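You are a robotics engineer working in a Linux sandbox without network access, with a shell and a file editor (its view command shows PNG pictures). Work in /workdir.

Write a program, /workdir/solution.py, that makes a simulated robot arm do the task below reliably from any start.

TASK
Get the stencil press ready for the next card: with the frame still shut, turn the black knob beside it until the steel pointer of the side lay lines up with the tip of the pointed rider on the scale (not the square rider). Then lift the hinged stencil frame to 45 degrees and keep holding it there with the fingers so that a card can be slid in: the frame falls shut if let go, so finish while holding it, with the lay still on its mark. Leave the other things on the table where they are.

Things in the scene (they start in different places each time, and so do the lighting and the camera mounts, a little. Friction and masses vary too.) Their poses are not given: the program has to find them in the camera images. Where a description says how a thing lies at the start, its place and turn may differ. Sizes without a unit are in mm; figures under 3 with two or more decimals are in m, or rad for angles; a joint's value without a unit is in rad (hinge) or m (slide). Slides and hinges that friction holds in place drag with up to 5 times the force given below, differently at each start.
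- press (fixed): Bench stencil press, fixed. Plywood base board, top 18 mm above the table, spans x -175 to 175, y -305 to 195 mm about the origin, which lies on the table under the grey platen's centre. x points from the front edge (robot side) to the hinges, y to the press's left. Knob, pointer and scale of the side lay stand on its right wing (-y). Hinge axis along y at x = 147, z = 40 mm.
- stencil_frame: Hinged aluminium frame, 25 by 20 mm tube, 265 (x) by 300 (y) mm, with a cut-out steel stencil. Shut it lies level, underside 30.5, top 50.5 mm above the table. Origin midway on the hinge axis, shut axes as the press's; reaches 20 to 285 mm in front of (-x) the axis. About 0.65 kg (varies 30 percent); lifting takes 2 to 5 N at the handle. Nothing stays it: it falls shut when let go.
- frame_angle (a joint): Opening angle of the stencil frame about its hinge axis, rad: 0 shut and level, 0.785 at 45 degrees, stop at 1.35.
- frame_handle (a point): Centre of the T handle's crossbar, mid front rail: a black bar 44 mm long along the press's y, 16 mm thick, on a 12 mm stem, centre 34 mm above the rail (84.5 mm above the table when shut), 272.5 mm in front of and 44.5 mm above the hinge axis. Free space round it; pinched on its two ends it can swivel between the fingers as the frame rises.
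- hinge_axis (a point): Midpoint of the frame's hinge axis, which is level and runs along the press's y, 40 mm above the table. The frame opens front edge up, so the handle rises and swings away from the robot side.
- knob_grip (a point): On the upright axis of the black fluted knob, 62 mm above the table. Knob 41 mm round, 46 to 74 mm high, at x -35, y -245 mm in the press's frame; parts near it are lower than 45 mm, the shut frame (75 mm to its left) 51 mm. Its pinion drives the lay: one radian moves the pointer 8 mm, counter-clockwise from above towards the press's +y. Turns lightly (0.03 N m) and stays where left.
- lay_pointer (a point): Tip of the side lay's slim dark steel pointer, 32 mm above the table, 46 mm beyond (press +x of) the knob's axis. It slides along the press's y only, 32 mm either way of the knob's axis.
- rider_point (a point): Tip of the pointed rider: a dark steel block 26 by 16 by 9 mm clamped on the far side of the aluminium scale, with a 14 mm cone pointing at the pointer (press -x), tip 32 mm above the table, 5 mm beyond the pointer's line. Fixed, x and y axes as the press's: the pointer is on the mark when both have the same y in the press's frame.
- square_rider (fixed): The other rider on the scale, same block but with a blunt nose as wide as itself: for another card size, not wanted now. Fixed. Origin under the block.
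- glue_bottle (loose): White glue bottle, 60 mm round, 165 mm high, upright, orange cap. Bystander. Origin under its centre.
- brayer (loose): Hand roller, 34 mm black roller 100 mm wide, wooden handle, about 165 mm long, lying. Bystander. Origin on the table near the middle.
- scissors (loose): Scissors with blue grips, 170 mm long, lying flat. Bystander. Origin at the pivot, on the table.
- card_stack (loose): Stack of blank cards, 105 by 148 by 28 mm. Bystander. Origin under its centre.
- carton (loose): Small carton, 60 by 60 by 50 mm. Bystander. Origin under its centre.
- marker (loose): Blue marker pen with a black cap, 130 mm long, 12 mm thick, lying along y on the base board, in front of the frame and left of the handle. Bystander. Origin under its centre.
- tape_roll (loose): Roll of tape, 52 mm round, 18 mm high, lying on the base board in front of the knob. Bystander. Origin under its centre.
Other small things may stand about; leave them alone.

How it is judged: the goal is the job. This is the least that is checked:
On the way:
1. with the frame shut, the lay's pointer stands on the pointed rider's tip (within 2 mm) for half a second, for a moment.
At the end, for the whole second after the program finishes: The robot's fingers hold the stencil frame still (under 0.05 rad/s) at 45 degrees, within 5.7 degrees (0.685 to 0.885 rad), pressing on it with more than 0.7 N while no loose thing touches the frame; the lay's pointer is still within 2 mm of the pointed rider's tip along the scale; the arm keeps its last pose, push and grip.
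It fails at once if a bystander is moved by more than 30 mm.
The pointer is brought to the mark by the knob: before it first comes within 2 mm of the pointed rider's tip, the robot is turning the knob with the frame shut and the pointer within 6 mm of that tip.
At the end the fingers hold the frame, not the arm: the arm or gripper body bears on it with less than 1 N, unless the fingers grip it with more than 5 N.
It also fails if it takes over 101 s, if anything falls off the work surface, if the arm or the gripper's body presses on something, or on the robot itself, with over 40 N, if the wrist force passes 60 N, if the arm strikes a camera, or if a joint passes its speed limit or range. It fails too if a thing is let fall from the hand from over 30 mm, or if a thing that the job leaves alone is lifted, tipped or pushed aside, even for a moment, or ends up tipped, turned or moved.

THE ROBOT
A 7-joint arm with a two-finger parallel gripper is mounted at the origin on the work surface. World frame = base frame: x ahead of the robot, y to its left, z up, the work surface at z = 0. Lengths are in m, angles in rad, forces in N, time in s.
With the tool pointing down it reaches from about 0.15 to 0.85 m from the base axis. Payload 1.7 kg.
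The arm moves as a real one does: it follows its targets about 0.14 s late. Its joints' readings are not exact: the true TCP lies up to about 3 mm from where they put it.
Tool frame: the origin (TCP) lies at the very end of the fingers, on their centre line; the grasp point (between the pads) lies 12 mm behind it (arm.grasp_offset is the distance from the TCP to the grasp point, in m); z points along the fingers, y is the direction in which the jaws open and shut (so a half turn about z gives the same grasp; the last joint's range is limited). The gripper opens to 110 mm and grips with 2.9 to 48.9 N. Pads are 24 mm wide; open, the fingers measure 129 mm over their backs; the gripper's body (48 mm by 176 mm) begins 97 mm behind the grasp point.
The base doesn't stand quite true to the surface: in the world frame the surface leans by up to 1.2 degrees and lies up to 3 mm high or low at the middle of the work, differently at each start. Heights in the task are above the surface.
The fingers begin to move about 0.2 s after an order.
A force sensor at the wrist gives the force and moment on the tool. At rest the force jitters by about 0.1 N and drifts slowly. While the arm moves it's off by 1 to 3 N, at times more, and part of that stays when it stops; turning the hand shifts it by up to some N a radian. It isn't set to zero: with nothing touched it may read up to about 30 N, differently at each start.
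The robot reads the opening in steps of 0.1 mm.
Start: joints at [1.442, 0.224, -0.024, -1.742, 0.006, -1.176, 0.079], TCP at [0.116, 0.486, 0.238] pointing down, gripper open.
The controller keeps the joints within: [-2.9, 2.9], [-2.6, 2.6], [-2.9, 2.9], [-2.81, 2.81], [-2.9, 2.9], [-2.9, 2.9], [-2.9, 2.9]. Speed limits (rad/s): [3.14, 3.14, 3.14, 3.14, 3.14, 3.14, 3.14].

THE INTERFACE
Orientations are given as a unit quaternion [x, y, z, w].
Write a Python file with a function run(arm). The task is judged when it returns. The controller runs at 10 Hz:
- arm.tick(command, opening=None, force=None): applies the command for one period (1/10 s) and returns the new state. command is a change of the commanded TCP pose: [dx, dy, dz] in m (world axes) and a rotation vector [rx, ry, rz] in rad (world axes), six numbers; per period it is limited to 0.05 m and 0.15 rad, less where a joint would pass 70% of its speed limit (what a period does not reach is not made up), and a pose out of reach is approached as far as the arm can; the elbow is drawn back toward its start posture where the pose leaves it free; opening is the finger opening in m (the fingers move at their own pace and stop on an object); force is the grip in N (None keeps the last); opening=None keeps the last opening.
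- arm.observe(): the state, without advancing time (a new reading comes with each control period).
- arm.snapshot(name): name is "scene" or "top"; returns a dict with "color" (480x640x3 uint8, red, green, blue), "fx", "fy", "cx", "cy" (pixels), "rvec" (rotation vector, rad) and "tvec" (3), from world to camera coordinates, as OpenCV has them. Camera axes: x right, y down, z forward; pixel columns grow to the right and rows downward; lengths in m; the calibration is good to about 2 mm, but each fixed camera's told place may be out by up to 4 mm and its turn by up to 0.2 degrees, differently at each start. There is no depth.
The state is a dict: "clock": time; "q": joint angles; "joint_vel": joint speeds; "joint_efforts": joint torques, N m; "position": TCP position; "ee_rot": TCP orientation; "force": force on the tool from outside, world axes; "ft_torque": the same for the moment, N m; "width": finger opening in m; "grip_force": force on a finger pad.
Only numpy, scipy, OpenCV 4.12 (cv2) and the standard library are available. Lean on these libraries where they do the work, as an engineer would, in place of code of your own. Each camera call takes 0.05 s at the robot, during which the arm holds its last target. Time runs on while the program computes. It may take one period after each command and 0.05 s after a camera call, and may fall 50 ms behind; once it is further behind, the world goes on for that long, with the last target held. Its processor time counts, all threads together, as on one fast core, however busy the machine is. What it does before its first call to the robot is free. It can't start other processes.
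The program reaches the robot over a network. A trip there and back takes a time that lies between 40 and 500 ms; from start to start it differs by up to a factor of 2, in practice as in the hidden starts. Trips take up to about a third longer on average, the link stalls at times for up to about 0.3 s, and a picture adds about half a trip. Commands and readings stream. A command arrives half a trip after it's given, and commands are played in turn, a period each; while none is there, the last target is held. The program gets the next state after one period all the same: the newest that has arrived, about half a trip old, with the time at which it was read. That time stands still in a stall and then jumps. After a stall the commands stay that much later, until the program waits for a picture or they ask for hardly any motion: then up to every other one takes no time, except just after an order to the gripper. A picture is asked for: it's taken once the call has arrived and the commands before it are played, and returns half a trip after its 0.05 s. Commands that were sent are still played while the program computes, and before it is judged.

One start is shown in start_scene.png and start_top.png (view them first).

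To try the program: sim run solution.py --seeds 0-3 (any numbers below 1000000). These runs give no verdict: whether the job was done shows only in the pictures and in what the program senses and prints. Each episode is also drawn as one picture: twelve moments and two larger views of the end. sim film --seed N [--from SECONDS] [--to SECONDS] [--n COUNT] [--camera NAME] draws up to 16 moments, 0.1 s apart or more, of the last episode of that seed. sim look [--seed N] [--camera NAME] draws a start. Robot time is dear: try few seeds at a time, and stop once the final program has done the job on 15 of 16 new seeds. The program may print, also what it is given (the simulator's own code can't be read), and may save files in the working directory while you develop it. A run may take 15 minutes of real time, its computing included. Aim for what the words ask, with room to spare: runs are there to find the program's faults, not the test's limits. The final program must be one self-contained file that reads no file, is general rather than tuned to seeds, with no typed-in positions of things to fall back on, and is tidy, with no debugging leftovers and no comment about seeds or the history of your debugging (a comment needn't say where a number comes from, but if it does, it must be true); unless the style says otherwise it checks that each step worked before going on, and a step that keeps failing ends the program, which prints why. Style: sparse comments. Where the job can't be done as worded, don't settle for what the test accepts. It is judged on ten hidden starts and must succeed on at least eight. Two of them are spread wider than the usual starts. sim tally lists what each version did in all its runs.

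View /workdir/start_scene.png

View /workdir/start_top.png

```bash
cd /workdir; ls -la; sim --help; sim run --help; sim look --help; sim film --help; nproc; python3 -V
```

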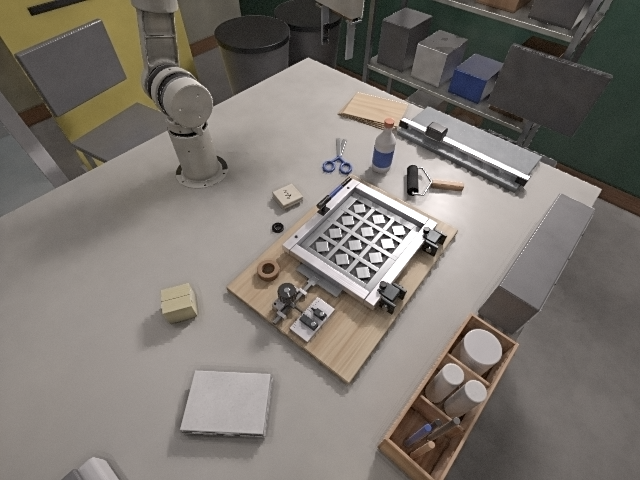

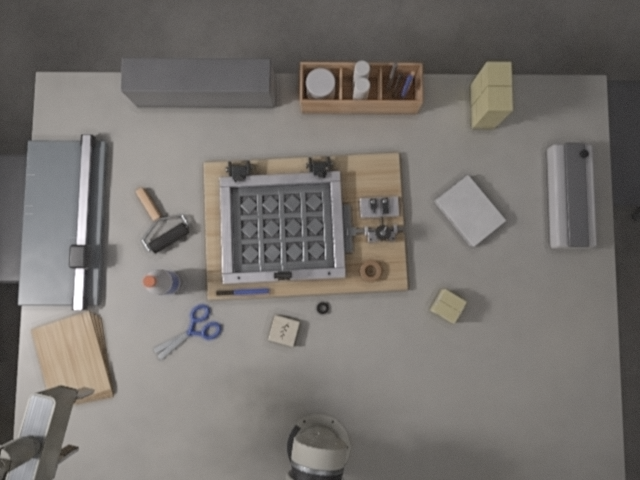

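```text
total 784
drwxr-xr-x  3 agent agent   4096 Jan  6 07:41 .
drwxr-xr-x 23 root  root    4096 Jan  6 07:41 ..
drwxr-xr-x  2 agent agent   4096 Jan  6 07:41 pics
-rw-r--r--  1 agent agent 433267 Jan  1  1970 start_scene.png
-rw-r--r--  1 agent agent 356231 Jan  1  1970 start_top.png
usage: sim [-h] {run,look,film,tally} ...

positional arguments:
  {run,look,film,tally}

options:
  -h, --help            show this help message and exit
usage: sim run [-h] [--seeds SEEDS] [--film] program

positional arguments:
  program

options:
  -h, --help     show this help message and exit
  --seeds SEEDS
  --film
usage: sim look [-h] [--seed SEED] [--camera CAMERA]

options:
  -h, --help       show this help message and exit
  --seed SEED
  --camera CAMERA
usage: sim film [-h] [--seed SEED] [--from START] [--to STOP] [--n N]
                [--camera CAMERA]

options:
  -h, --help       show this help message and exit
  --seed SEED
  --from START
  --to STOP
  --n N
  --camera CAMERA
4
Python 3.13.15
```

```bash
cd /workdir; mkdir -p data; cat > grab.py <<'E'
import numpy as np, pickle, time, os
def run(arm):
    s=arm.observe(); print(s)
    d={'s':s}
    for n in ('scene','top'):
        d[n]=[arm.snapshot(n) for _ in range(3)]
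        print({k:v for k,v in d[n][0].items() if k!='color'})
    print(arm.observe()['clock'], arm.grasp_offset, [a for a in dir(arm) if a[0]!='_'])
    k=len(os.listdir('data'))
    pickle.dump(d,open('data/g%03d.pkl'%k,'wb'))
E
time sim run grab.py --seeds 0-1; ls data pics; time sim look --seed 5; sim tally
```

```text
seed 0: ran (2.84 s)
  peaks (forces smoothed over 0.04 s; joint_speed as a share of its limit): {'wrist_N': 0.01, 'joint_speed': 0.0}
  printed:
    {'clock': 0.0, 'q': array([ 1.44169224,  0.22428068, -0.02383457, -1.74297895,  0.00580366,
           -1.17577678,  0.07921442]), 'joint_vel': array([-0.00255528, -0.00119977, -0.00268685,  0.00058941,  0.00115782,
            0.00270047,  0.00033579]), 'joint_efforts': array([-6.98458416e-03, -1.88671885e+01, -8.14558141e-01,  1.03446569e+01,
           -4.72461701e-01,  2.43362875e-03,  4.12017665e-03]), 'position': array([0.11575037, 0.48607906, 0.23789781]), 'ee_rot': array([ 7.84752313e-01,  6.19809110e-01, -5.22660827e-04,  4.48417525e-04]), 'force': array([  3.63885682,   6.91767294, -11.58224031]), 'ft_torque': array([ 0.17880406, -0.22388378, -0.07977761]), 'grip_force': 0.0, 'width': 0.110346}
    {'fx': 355.0940328312546, 'fy': 355.0940328312546, 'cx': 322.564158443307, 'cy': 245.4261398976456, 'rvec': array([ 2.37240822,  0.873192  , -0.27743854]), 'tvec': array([-0.37479183, -0.23203001,  1.09944697])}
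    {'fx': 558.8996540814036, 'fy': 558.8996540814036, 'cx': 325.4706850454866, 'cy': 235.872187770603, 'rvec': array([ 2.14632207, -2.16032867,  0.12332669]), 'tvec': array([-0.02738873,  0.52267569,  1.35104926])}
    1.475 0.0115 ['MotionError', 'grasp_offset', 'observe', 'snapshot', 'tick']
seed 1: ran (3.34 s)
  peaks (forces smoothed over 0.04 s; joint_speed as a share of its limit): {'wrist_N': 0.02, 'joint_speed': 0.0}
  printed:
    {'clock': 0.0, 'q': array([ 1.44171561,  0.2242752 , -0.02384028, -1.74299052,  0.0058118 ,
           -1.17576124,  0.07919622]), 'joint_vel': array([-0.00239293, -0.00011027,  0.0030831 ,  0.00178196,  0.00105769,
            0.00285408,  0.00119301]), 'joint_efforts': array([-3.23767895e-01, -1.84461732e+01, -9.31992968e-01,  1.04378118e+01,
           -4.96201068e-01,  3.36684352e-02,  4.01751556e-03]), 'position': array([0.1157392 , 0.48608046, 0.23789583]), 'ee_rot': array([ 7.84742154e-01,  6.19821978e-01, -5.21342330e-04,  4.42865810e-04]), 'force': array([ 1.00910117, -6.64915607, -2.98810335]), 'ft_torque': array([-0.07320535,  0.01022769, -0.06710028]), 'grip_force': 0.0, 'width': 0.110346}
    {'fx': 355.0940328312546, 'fy': 355.0940328312546, 'cx': 322.564158443307, 'cy': 245.4261398976456, 'rvec': array([ 2.34071144,  0.81588583, -0.30234363]), 'tvec': array([-0.39034448, -0.20267191,  1.08828204])}
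    {'fx': 558.8996540814036, 'fy': 558.8996540814036, 'cx': 325.4706850454866, 'cy': 235.872187770603, 'rvec': array([ 2.14022664, -2.18390797,  0.12429952]), 'tvec': array([-0.00684522,  0.52162908,  1.37675036])}
    1.95 0.0115 ['MotionError', 'grasp_offset', 'observe', 'snapshot', 'tick']
2 run
data:
g000.pkl
g001.pkl

pics:
picture: /workdir/pics/look_1.png
version 1, grab.py: 2 runs, on seeds 0-1; peak wrist force 0 N, highest fall 0 mm, largest shift of a thing to be left alone 0 mm
The program as it stands hasn't run.

real	0m5.279s
user	0m0.029s
sys	0m0.008s

real	0m2.060s
user	0m0.030s
sys	0m0.004s
```

```bash
cd /workdir; sim run grab.py --seeds 2-11 >/dev/null; ls data; cat > v.py <<'E'
import pickle,cv2,numpy as np,glob
ds=[pickle.load(open(f,'rb')) for f in sorted(glob.glob('data/g*.pkl'))]
for n in ('top','scene'):
    ims=[d[n][0]['color'][...,::-1] for d in ds]
    cv2.imwrite(f'pics/all_{n}.png',np.vstack([np.hstack(ims[i:i+3]) for i in range(0,12,3)]))
    for d in ds:
        c=d[n][0];R=cv2.Rodrigues(c['rvec'])[0];print(n,(-R.T@c['tvec']).round(3),c['fx'],np.std(d[n][0]['color'].astype(float)-d[n][1]['color'])/1.414)
E
python3 v.py
```

View /workdir/pics/all_top.png

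View /workdir/pics/all_scene.png

```text
g000.pkl
g001.pkl
g002.pkl
g003.pkl
g004.pkl
g005.pkl
g006.pkl
g007.pkl
g008.pkl
g009.pkl
g010.pkl
g011.pkl
top [ 0.352 -0.043  1.405] 558.8996540814036 1.5371651790685175
top [ 0.36  -0.016  1.427] 558.8996540814036 1.526904759334679
top [ 0.346 -0.029  1.416] 558.8996540814036 1.6276333692162712
top [ 0.341 -0.019  1.427] 558.8996540814036 1.6604013518286689
top [ 0.331 -0.025  1.424] 558.8996540814036 1.5710648807822956
top [ 0.354 -0.025  1.434] 558.8996540814036 1.5681487247276893
top [ 0.394 -0.036  1.421] 558.8996540814036 1.6704056208291853
top [ 0.321 -0.049  1.408] 558.8996540814036 1.5501216078999462
top [ 0.377 -0.005  1.42 ] 558.8996540814036 1.8940563436192022
top [ 0.364 -0.008  1.43 ] 558.8996540814036 1.546101013946625
top [ 0.332 -0.015  1.431] 558.8996540814036 1.494435341022307
top [ 0.392 -0.036  1.438] 558.8996540814036 1.6669495746726584
scene [ 0.824 -0.402  0.75 ] 355.0940328312546 1.786139226443327
scene [ 0.838 -0.415  0.71 ] 355.0940328312546 1.5191788943806184
scene [ 0.83 -0.42  0.73] 355.0940328312546 1.64536605995957
scene [ 0.841 -0.399  0.734] 355.0940328312546 1.7358654031624645
scene [ 0.828 -0.409  0.742] 355.0940328312546 1.6100874838181878
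scene [ 0.849 -0.377  0.738] 355.0940328312546 1.7911741954693672
scene [ 0.836 -0.404  0.741] 355.0940328312546 1.6538993936155193
scene [ 0.812 -0.424  0.711] 355.0940328312546 1.752986381621751
scene [ 0.861 -0.394  0.711] 355.0940328312546 1.6500433701924295
scene [ 0.843 -0.383  0.722] 355.0940328312546 1.5480785531789998
scene [ 0.813 -0.373  0.74 ] 355.0940328312546 1.597107160981787
scene [ 0.837 -0.396  0.73 ] 355.0940328312546 1.6116533983166998
```

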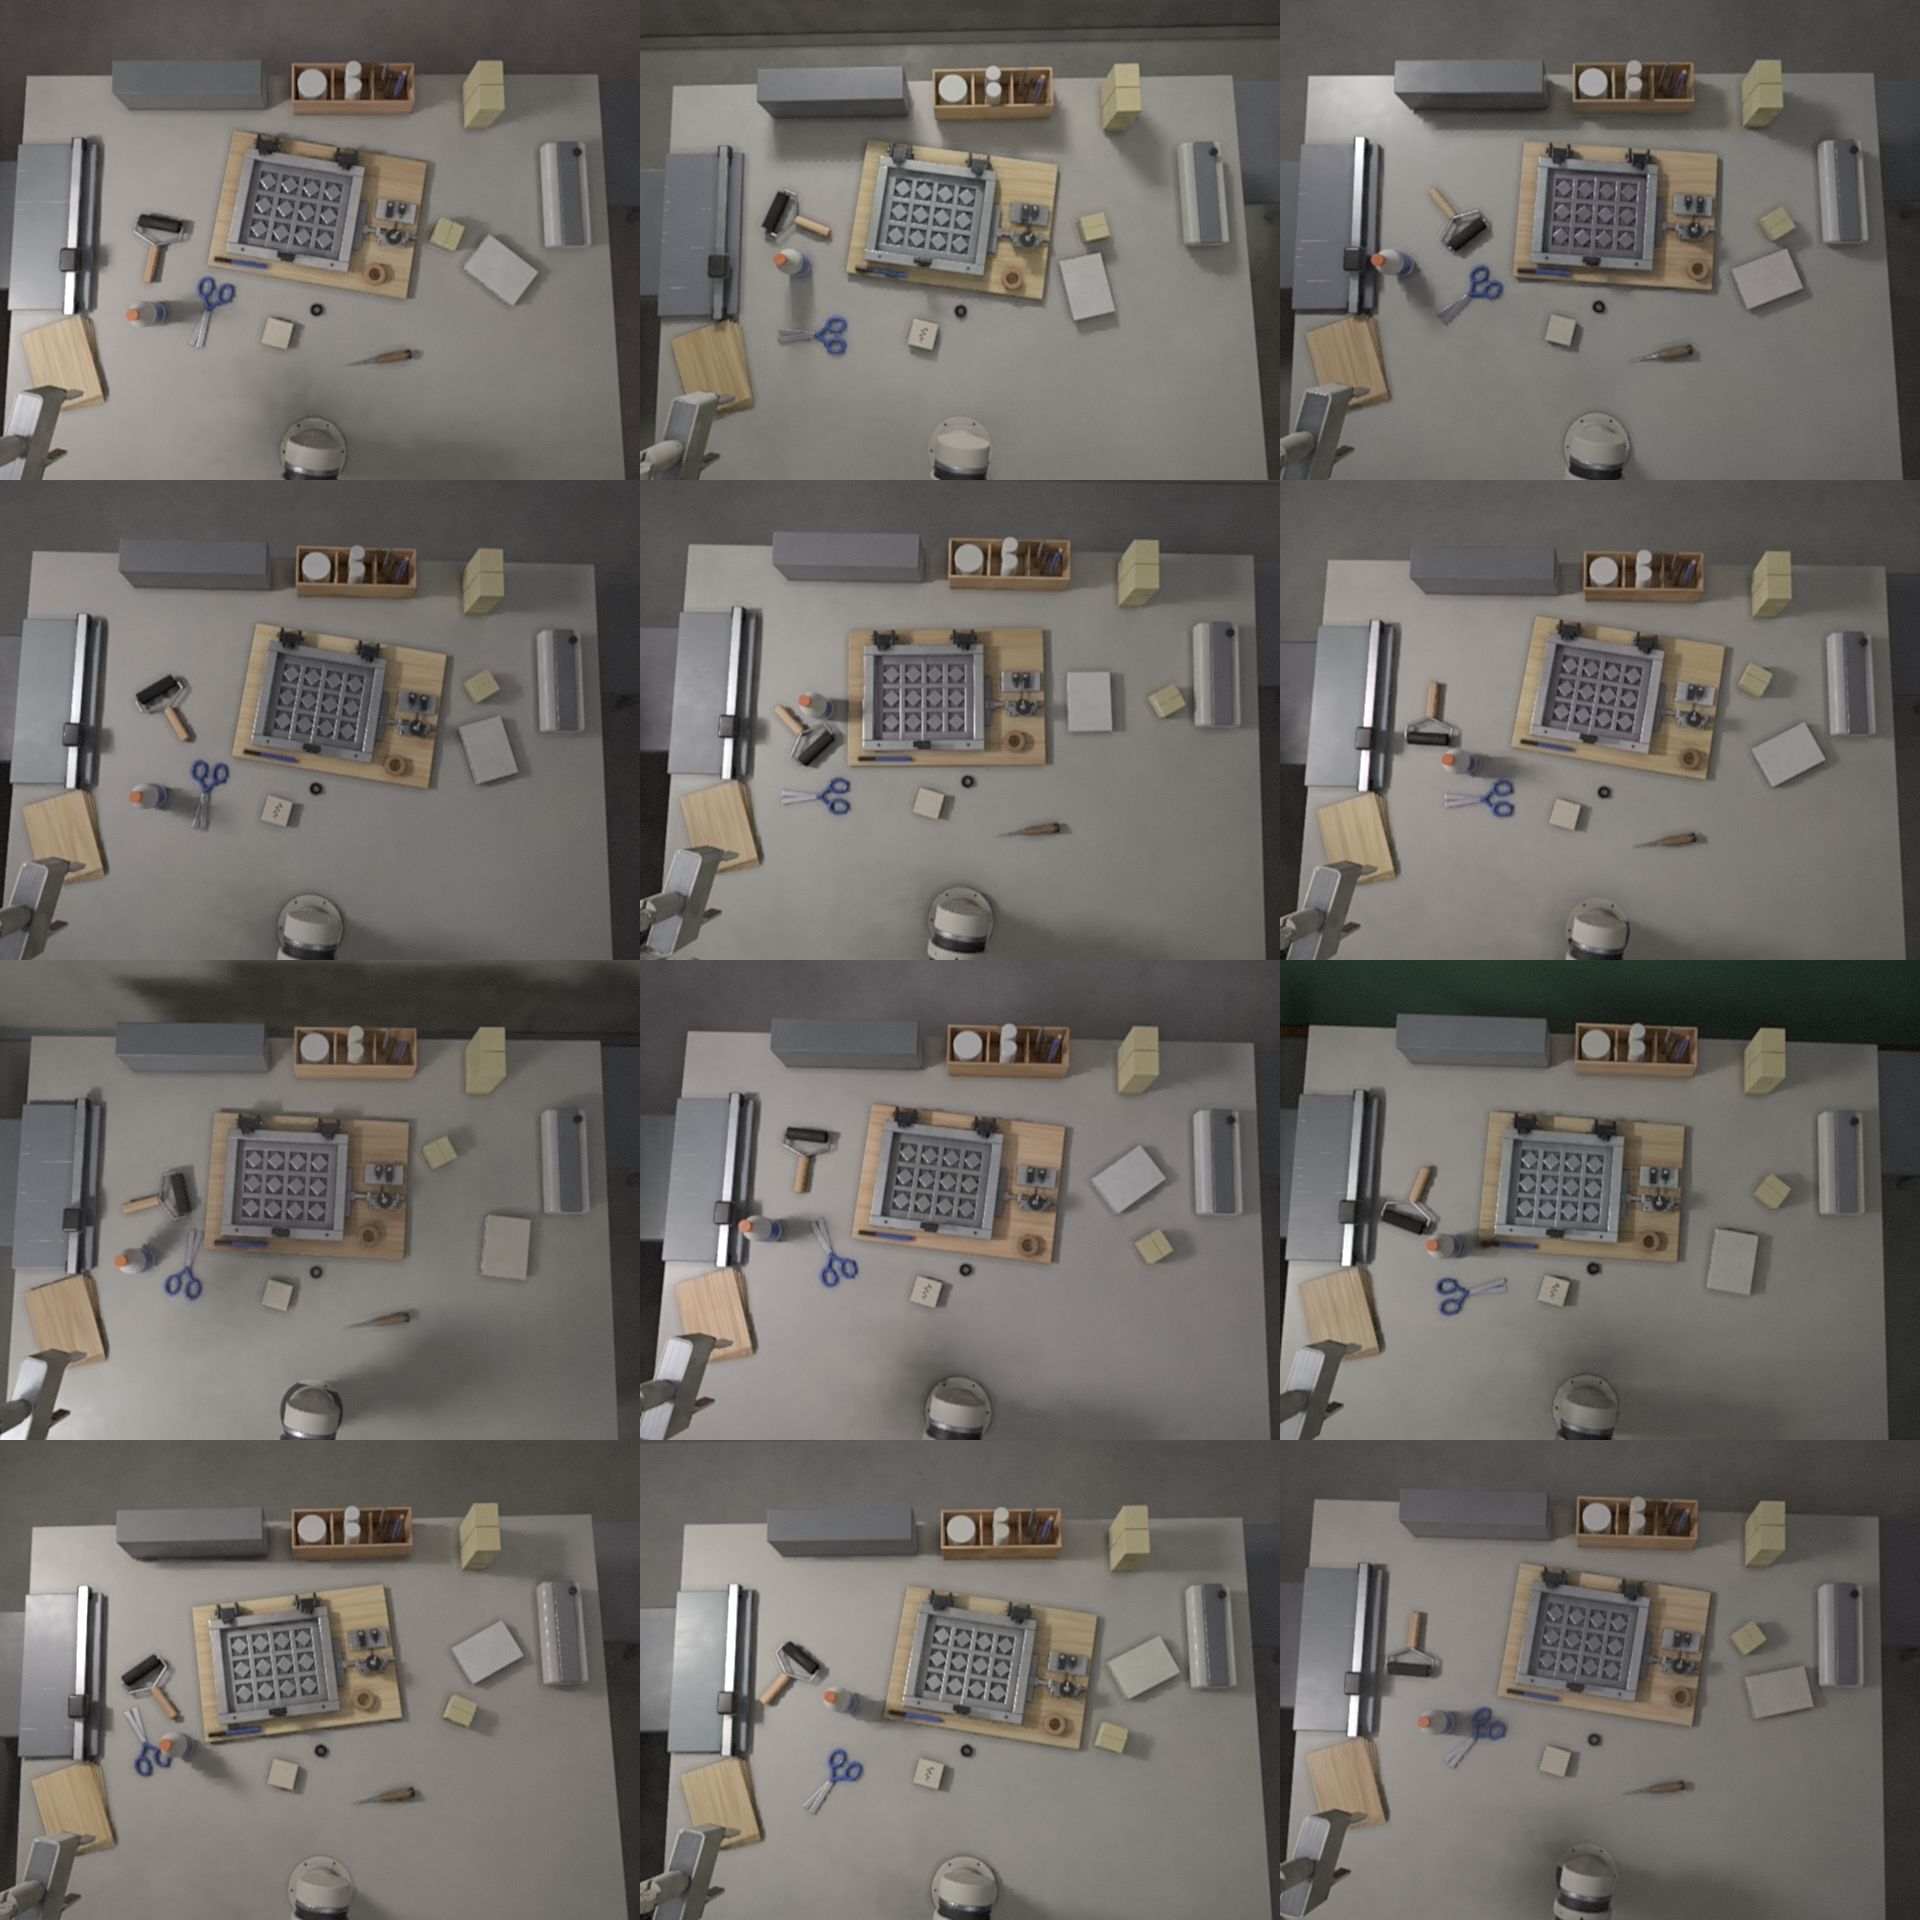

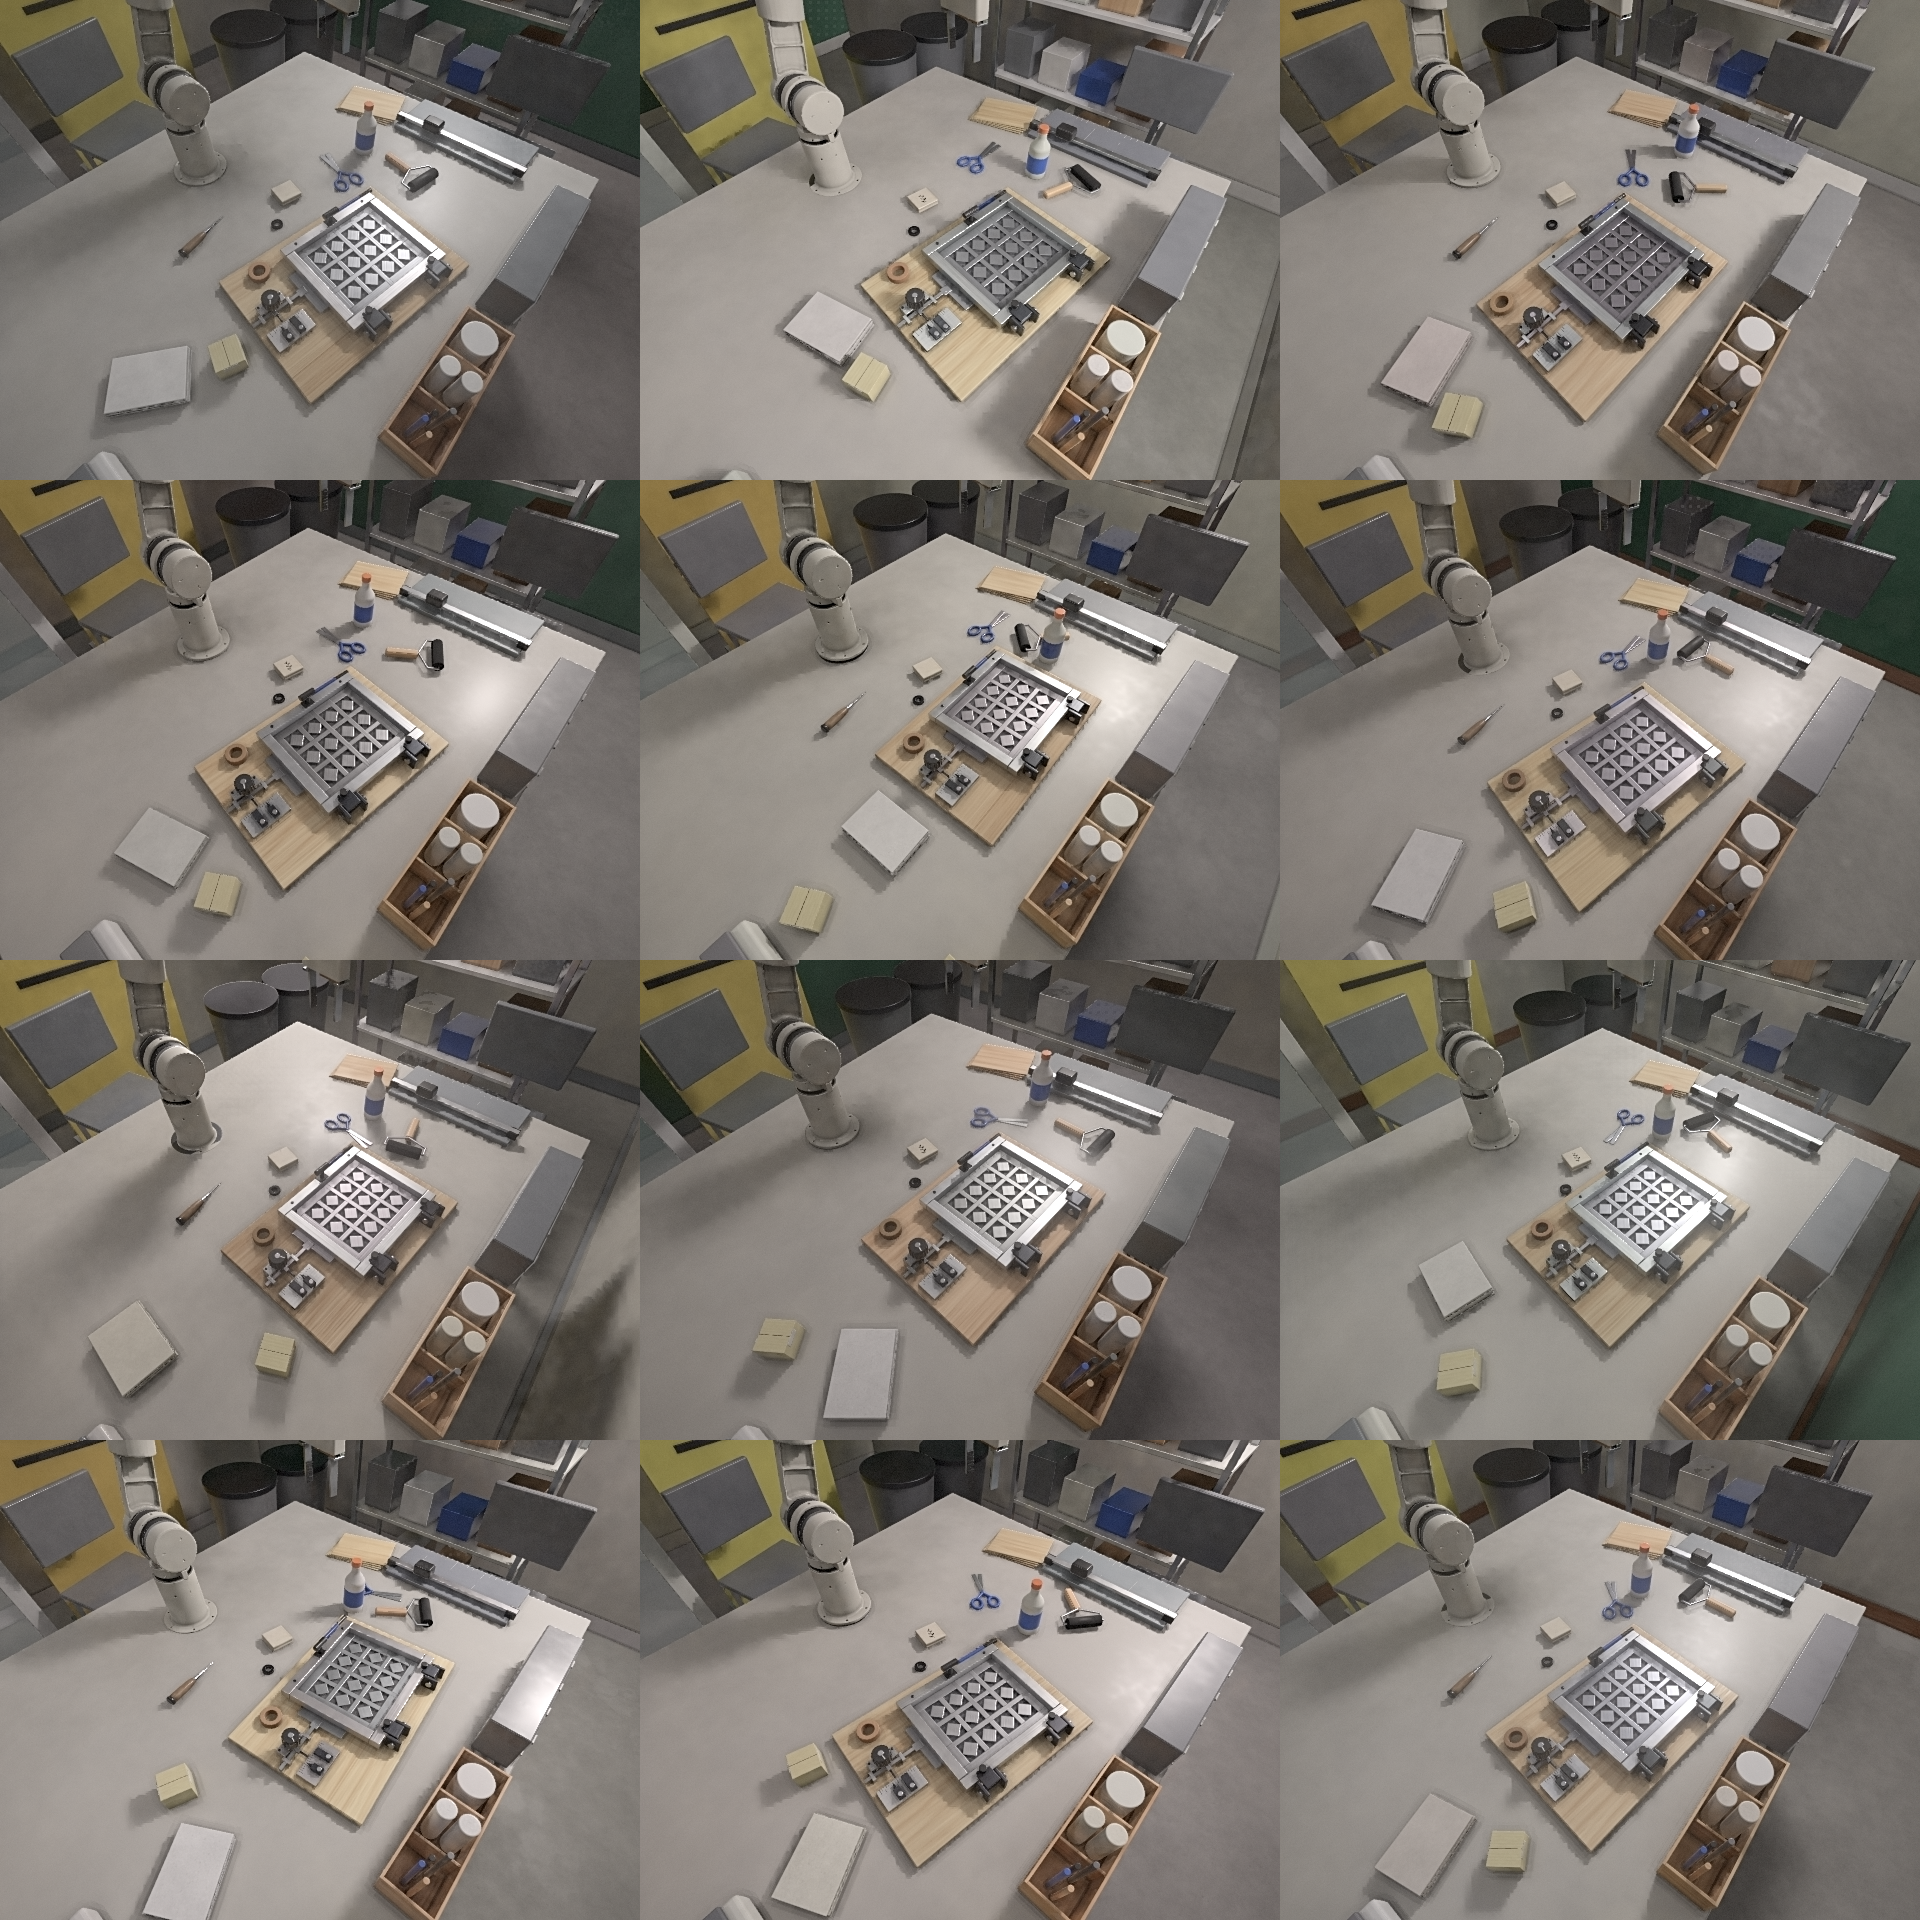

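```bash
cd /workdir; cat > p0.py <<'E'
import pickle,cv2,numpy as np,glob
from scipy.spatial.transform import Rotation as Rot
def load(pat='data/g*.pkl'):
    ds=[pickle.load(open(f,'rb')) for f in sorted(glob.glob(pat))]
    out=[]
    for d in ds:
        o={}
        for n in ('top','scene'):
            c=dict(d[n][0]); c['img']=np.mean([s['color'] for s in d[n]],0).astype(np.float32); c['R']=cv2.Rodrigues(c['rvec'])[0]; o[n]=c
        out.append(o)
    return out
def proj(c,P):
    q=P@c['R'].T+c['tvec']; return np.stack([q[...,0]/q[...,2]*c['fx']+c['cx'],q[...,1]/q[...,2]*c['fy']+c['cy']],-1)
def samp(c,P,interp=cv2.INTER_CUBIC):
    uv=proj(c,P).astype(np.float32); return cv2.remap(c['img'],uv[...,0],uv[...,1],interp)
def grid(xs,ys,z):
    X,Y=np.meshgrid(xs,ys,indexing='ij'); return np.stack([X,Y,np.full_like(X,z)],-1)
def coarse(c):
    xs=np.arange(0.1,0.95,.004);ys=np.arange(-.55,.55,.004)
    im=samp(c,grid(xs,ys,.018),cv2.INTER_LINEAR)
    w=((im[...,0]-im[...,2])/(im.sum(-1)+1)>0.07).astype(np.uint8)
    n,lab,st,_=cv2.connectedComponentsWithStats(cv2.morphologyEx(w,cv2.MORPH_CLOSE,np.ones((3,3))))
    k=1+np.argmax(st[1:,2]*st[1:,3])
    i,j=np.nonzero(lab==k); (cx,cy),(a,b),an=cv2.minAreaRect(np.c_[xs[i],ys[j]].astype(np.float32))
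    an=np.radians(an+(90 if a>b else 0)); an=(an+np.pi/2)%np.pi-np.pi/2
    R=Rot.from_euler('z',an).as_matrix()
    return R,np.array([cx,cy,0])+R@[0,.055,0],(a,b)
if __name__=='__main__':
    D=load();rows=[]
    for o in D:
        R,t,sz=coarse(o['top']);print(t,np.degrees(np.arctan2(R[1,0],R[0,0])),sz)
        G=grid(np.arange(.08,-.08,-.0004),np.arange(-.16,-.32,-.0004),.032)@R.T+t
        rows.append(np.hstack([samp(o[n],G) for n in ('top','scene')]))
    cv2.imwrite('pics/a.png',np.clip(np.vstack([np.hstack(rows[i:i+2]) for i in range(0,8,2)])[...,::-1]*1.3,0,255))
    o=D[1];R,t,sz=coarse(o['top'])
    G=grid(np.arange(.2,-.2,-.0006),np.arange(.22,-.33,-.0006),.018)@R.T+t
    cv2.imwrite('pics/b.png',np.hstack([samp(o[n],G) for n in ('top','scene')])[...,::-1])
E
python3 p0.py; sim look --seed 1 --camera scene; sim look --seed 1 --camera foo
```

View /workdir/pics/a.png

View /workdir/pics/b.png

```text
[0.59590679 0.03944086 0.        ] -9.462341308593741 (0.5070063471794128, 0.35181382298469543)
[0.57722391 0.06790556 0.        ] -9.050720214843766 (0.5050660371780396, 0.3529309928417206)
[ 0.57066212 -0.00221916  0.        ] -4.864509582519553 (0.5009126663208008, 0.3538696765899658)
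[ 0.56487755 -0.01481638  0.        ] -8.530761718750002 (0.504950761795044, 0.35245686769485474)
[0.55115023 0.10174101 0.        ] 1.6365802288055427 (0.3542554974555969, 0.505279541015625)
[0.58856246 0.00784683 0.        ] -8.82038116455077 (0.5048546195030212, 0.3539707064628601)
[0.55901607 0.06740338 0.        ] -2.2906112670898615 (0.5047164559364319, 0.3537970185279846)
[0.56266079 0.06460824 0.        ] -5.7105865478515385 (0.5054788589477539, 0.35502931475639343)
[0.54872916 0.07531327 0.        ] -2.7263107299804505 (0.5034295320510864, 0.35369446873664856)
[0.56224366 0.10408637 0.        ] 5.659481525421144 (0.35702595114707947, 0.5057030916213989)
[ 0.55538793 -0.02045457  0.        ] -9.593132019042955 (0.5063400268554688, 0.3529103696346283)
[0.59161728 0.02224514 0.        ] -7.523818969726567 (0.5037760138511658, 0.3518875241279602)
picture: /workdir/pics/look_2.png
[ WARN:0@0.451] global loadsave.cpp:1063 imwrite_ Unsupported depth image for selected encoder is fallbacked to CV_8U.
refused: cameras: scene, top
```

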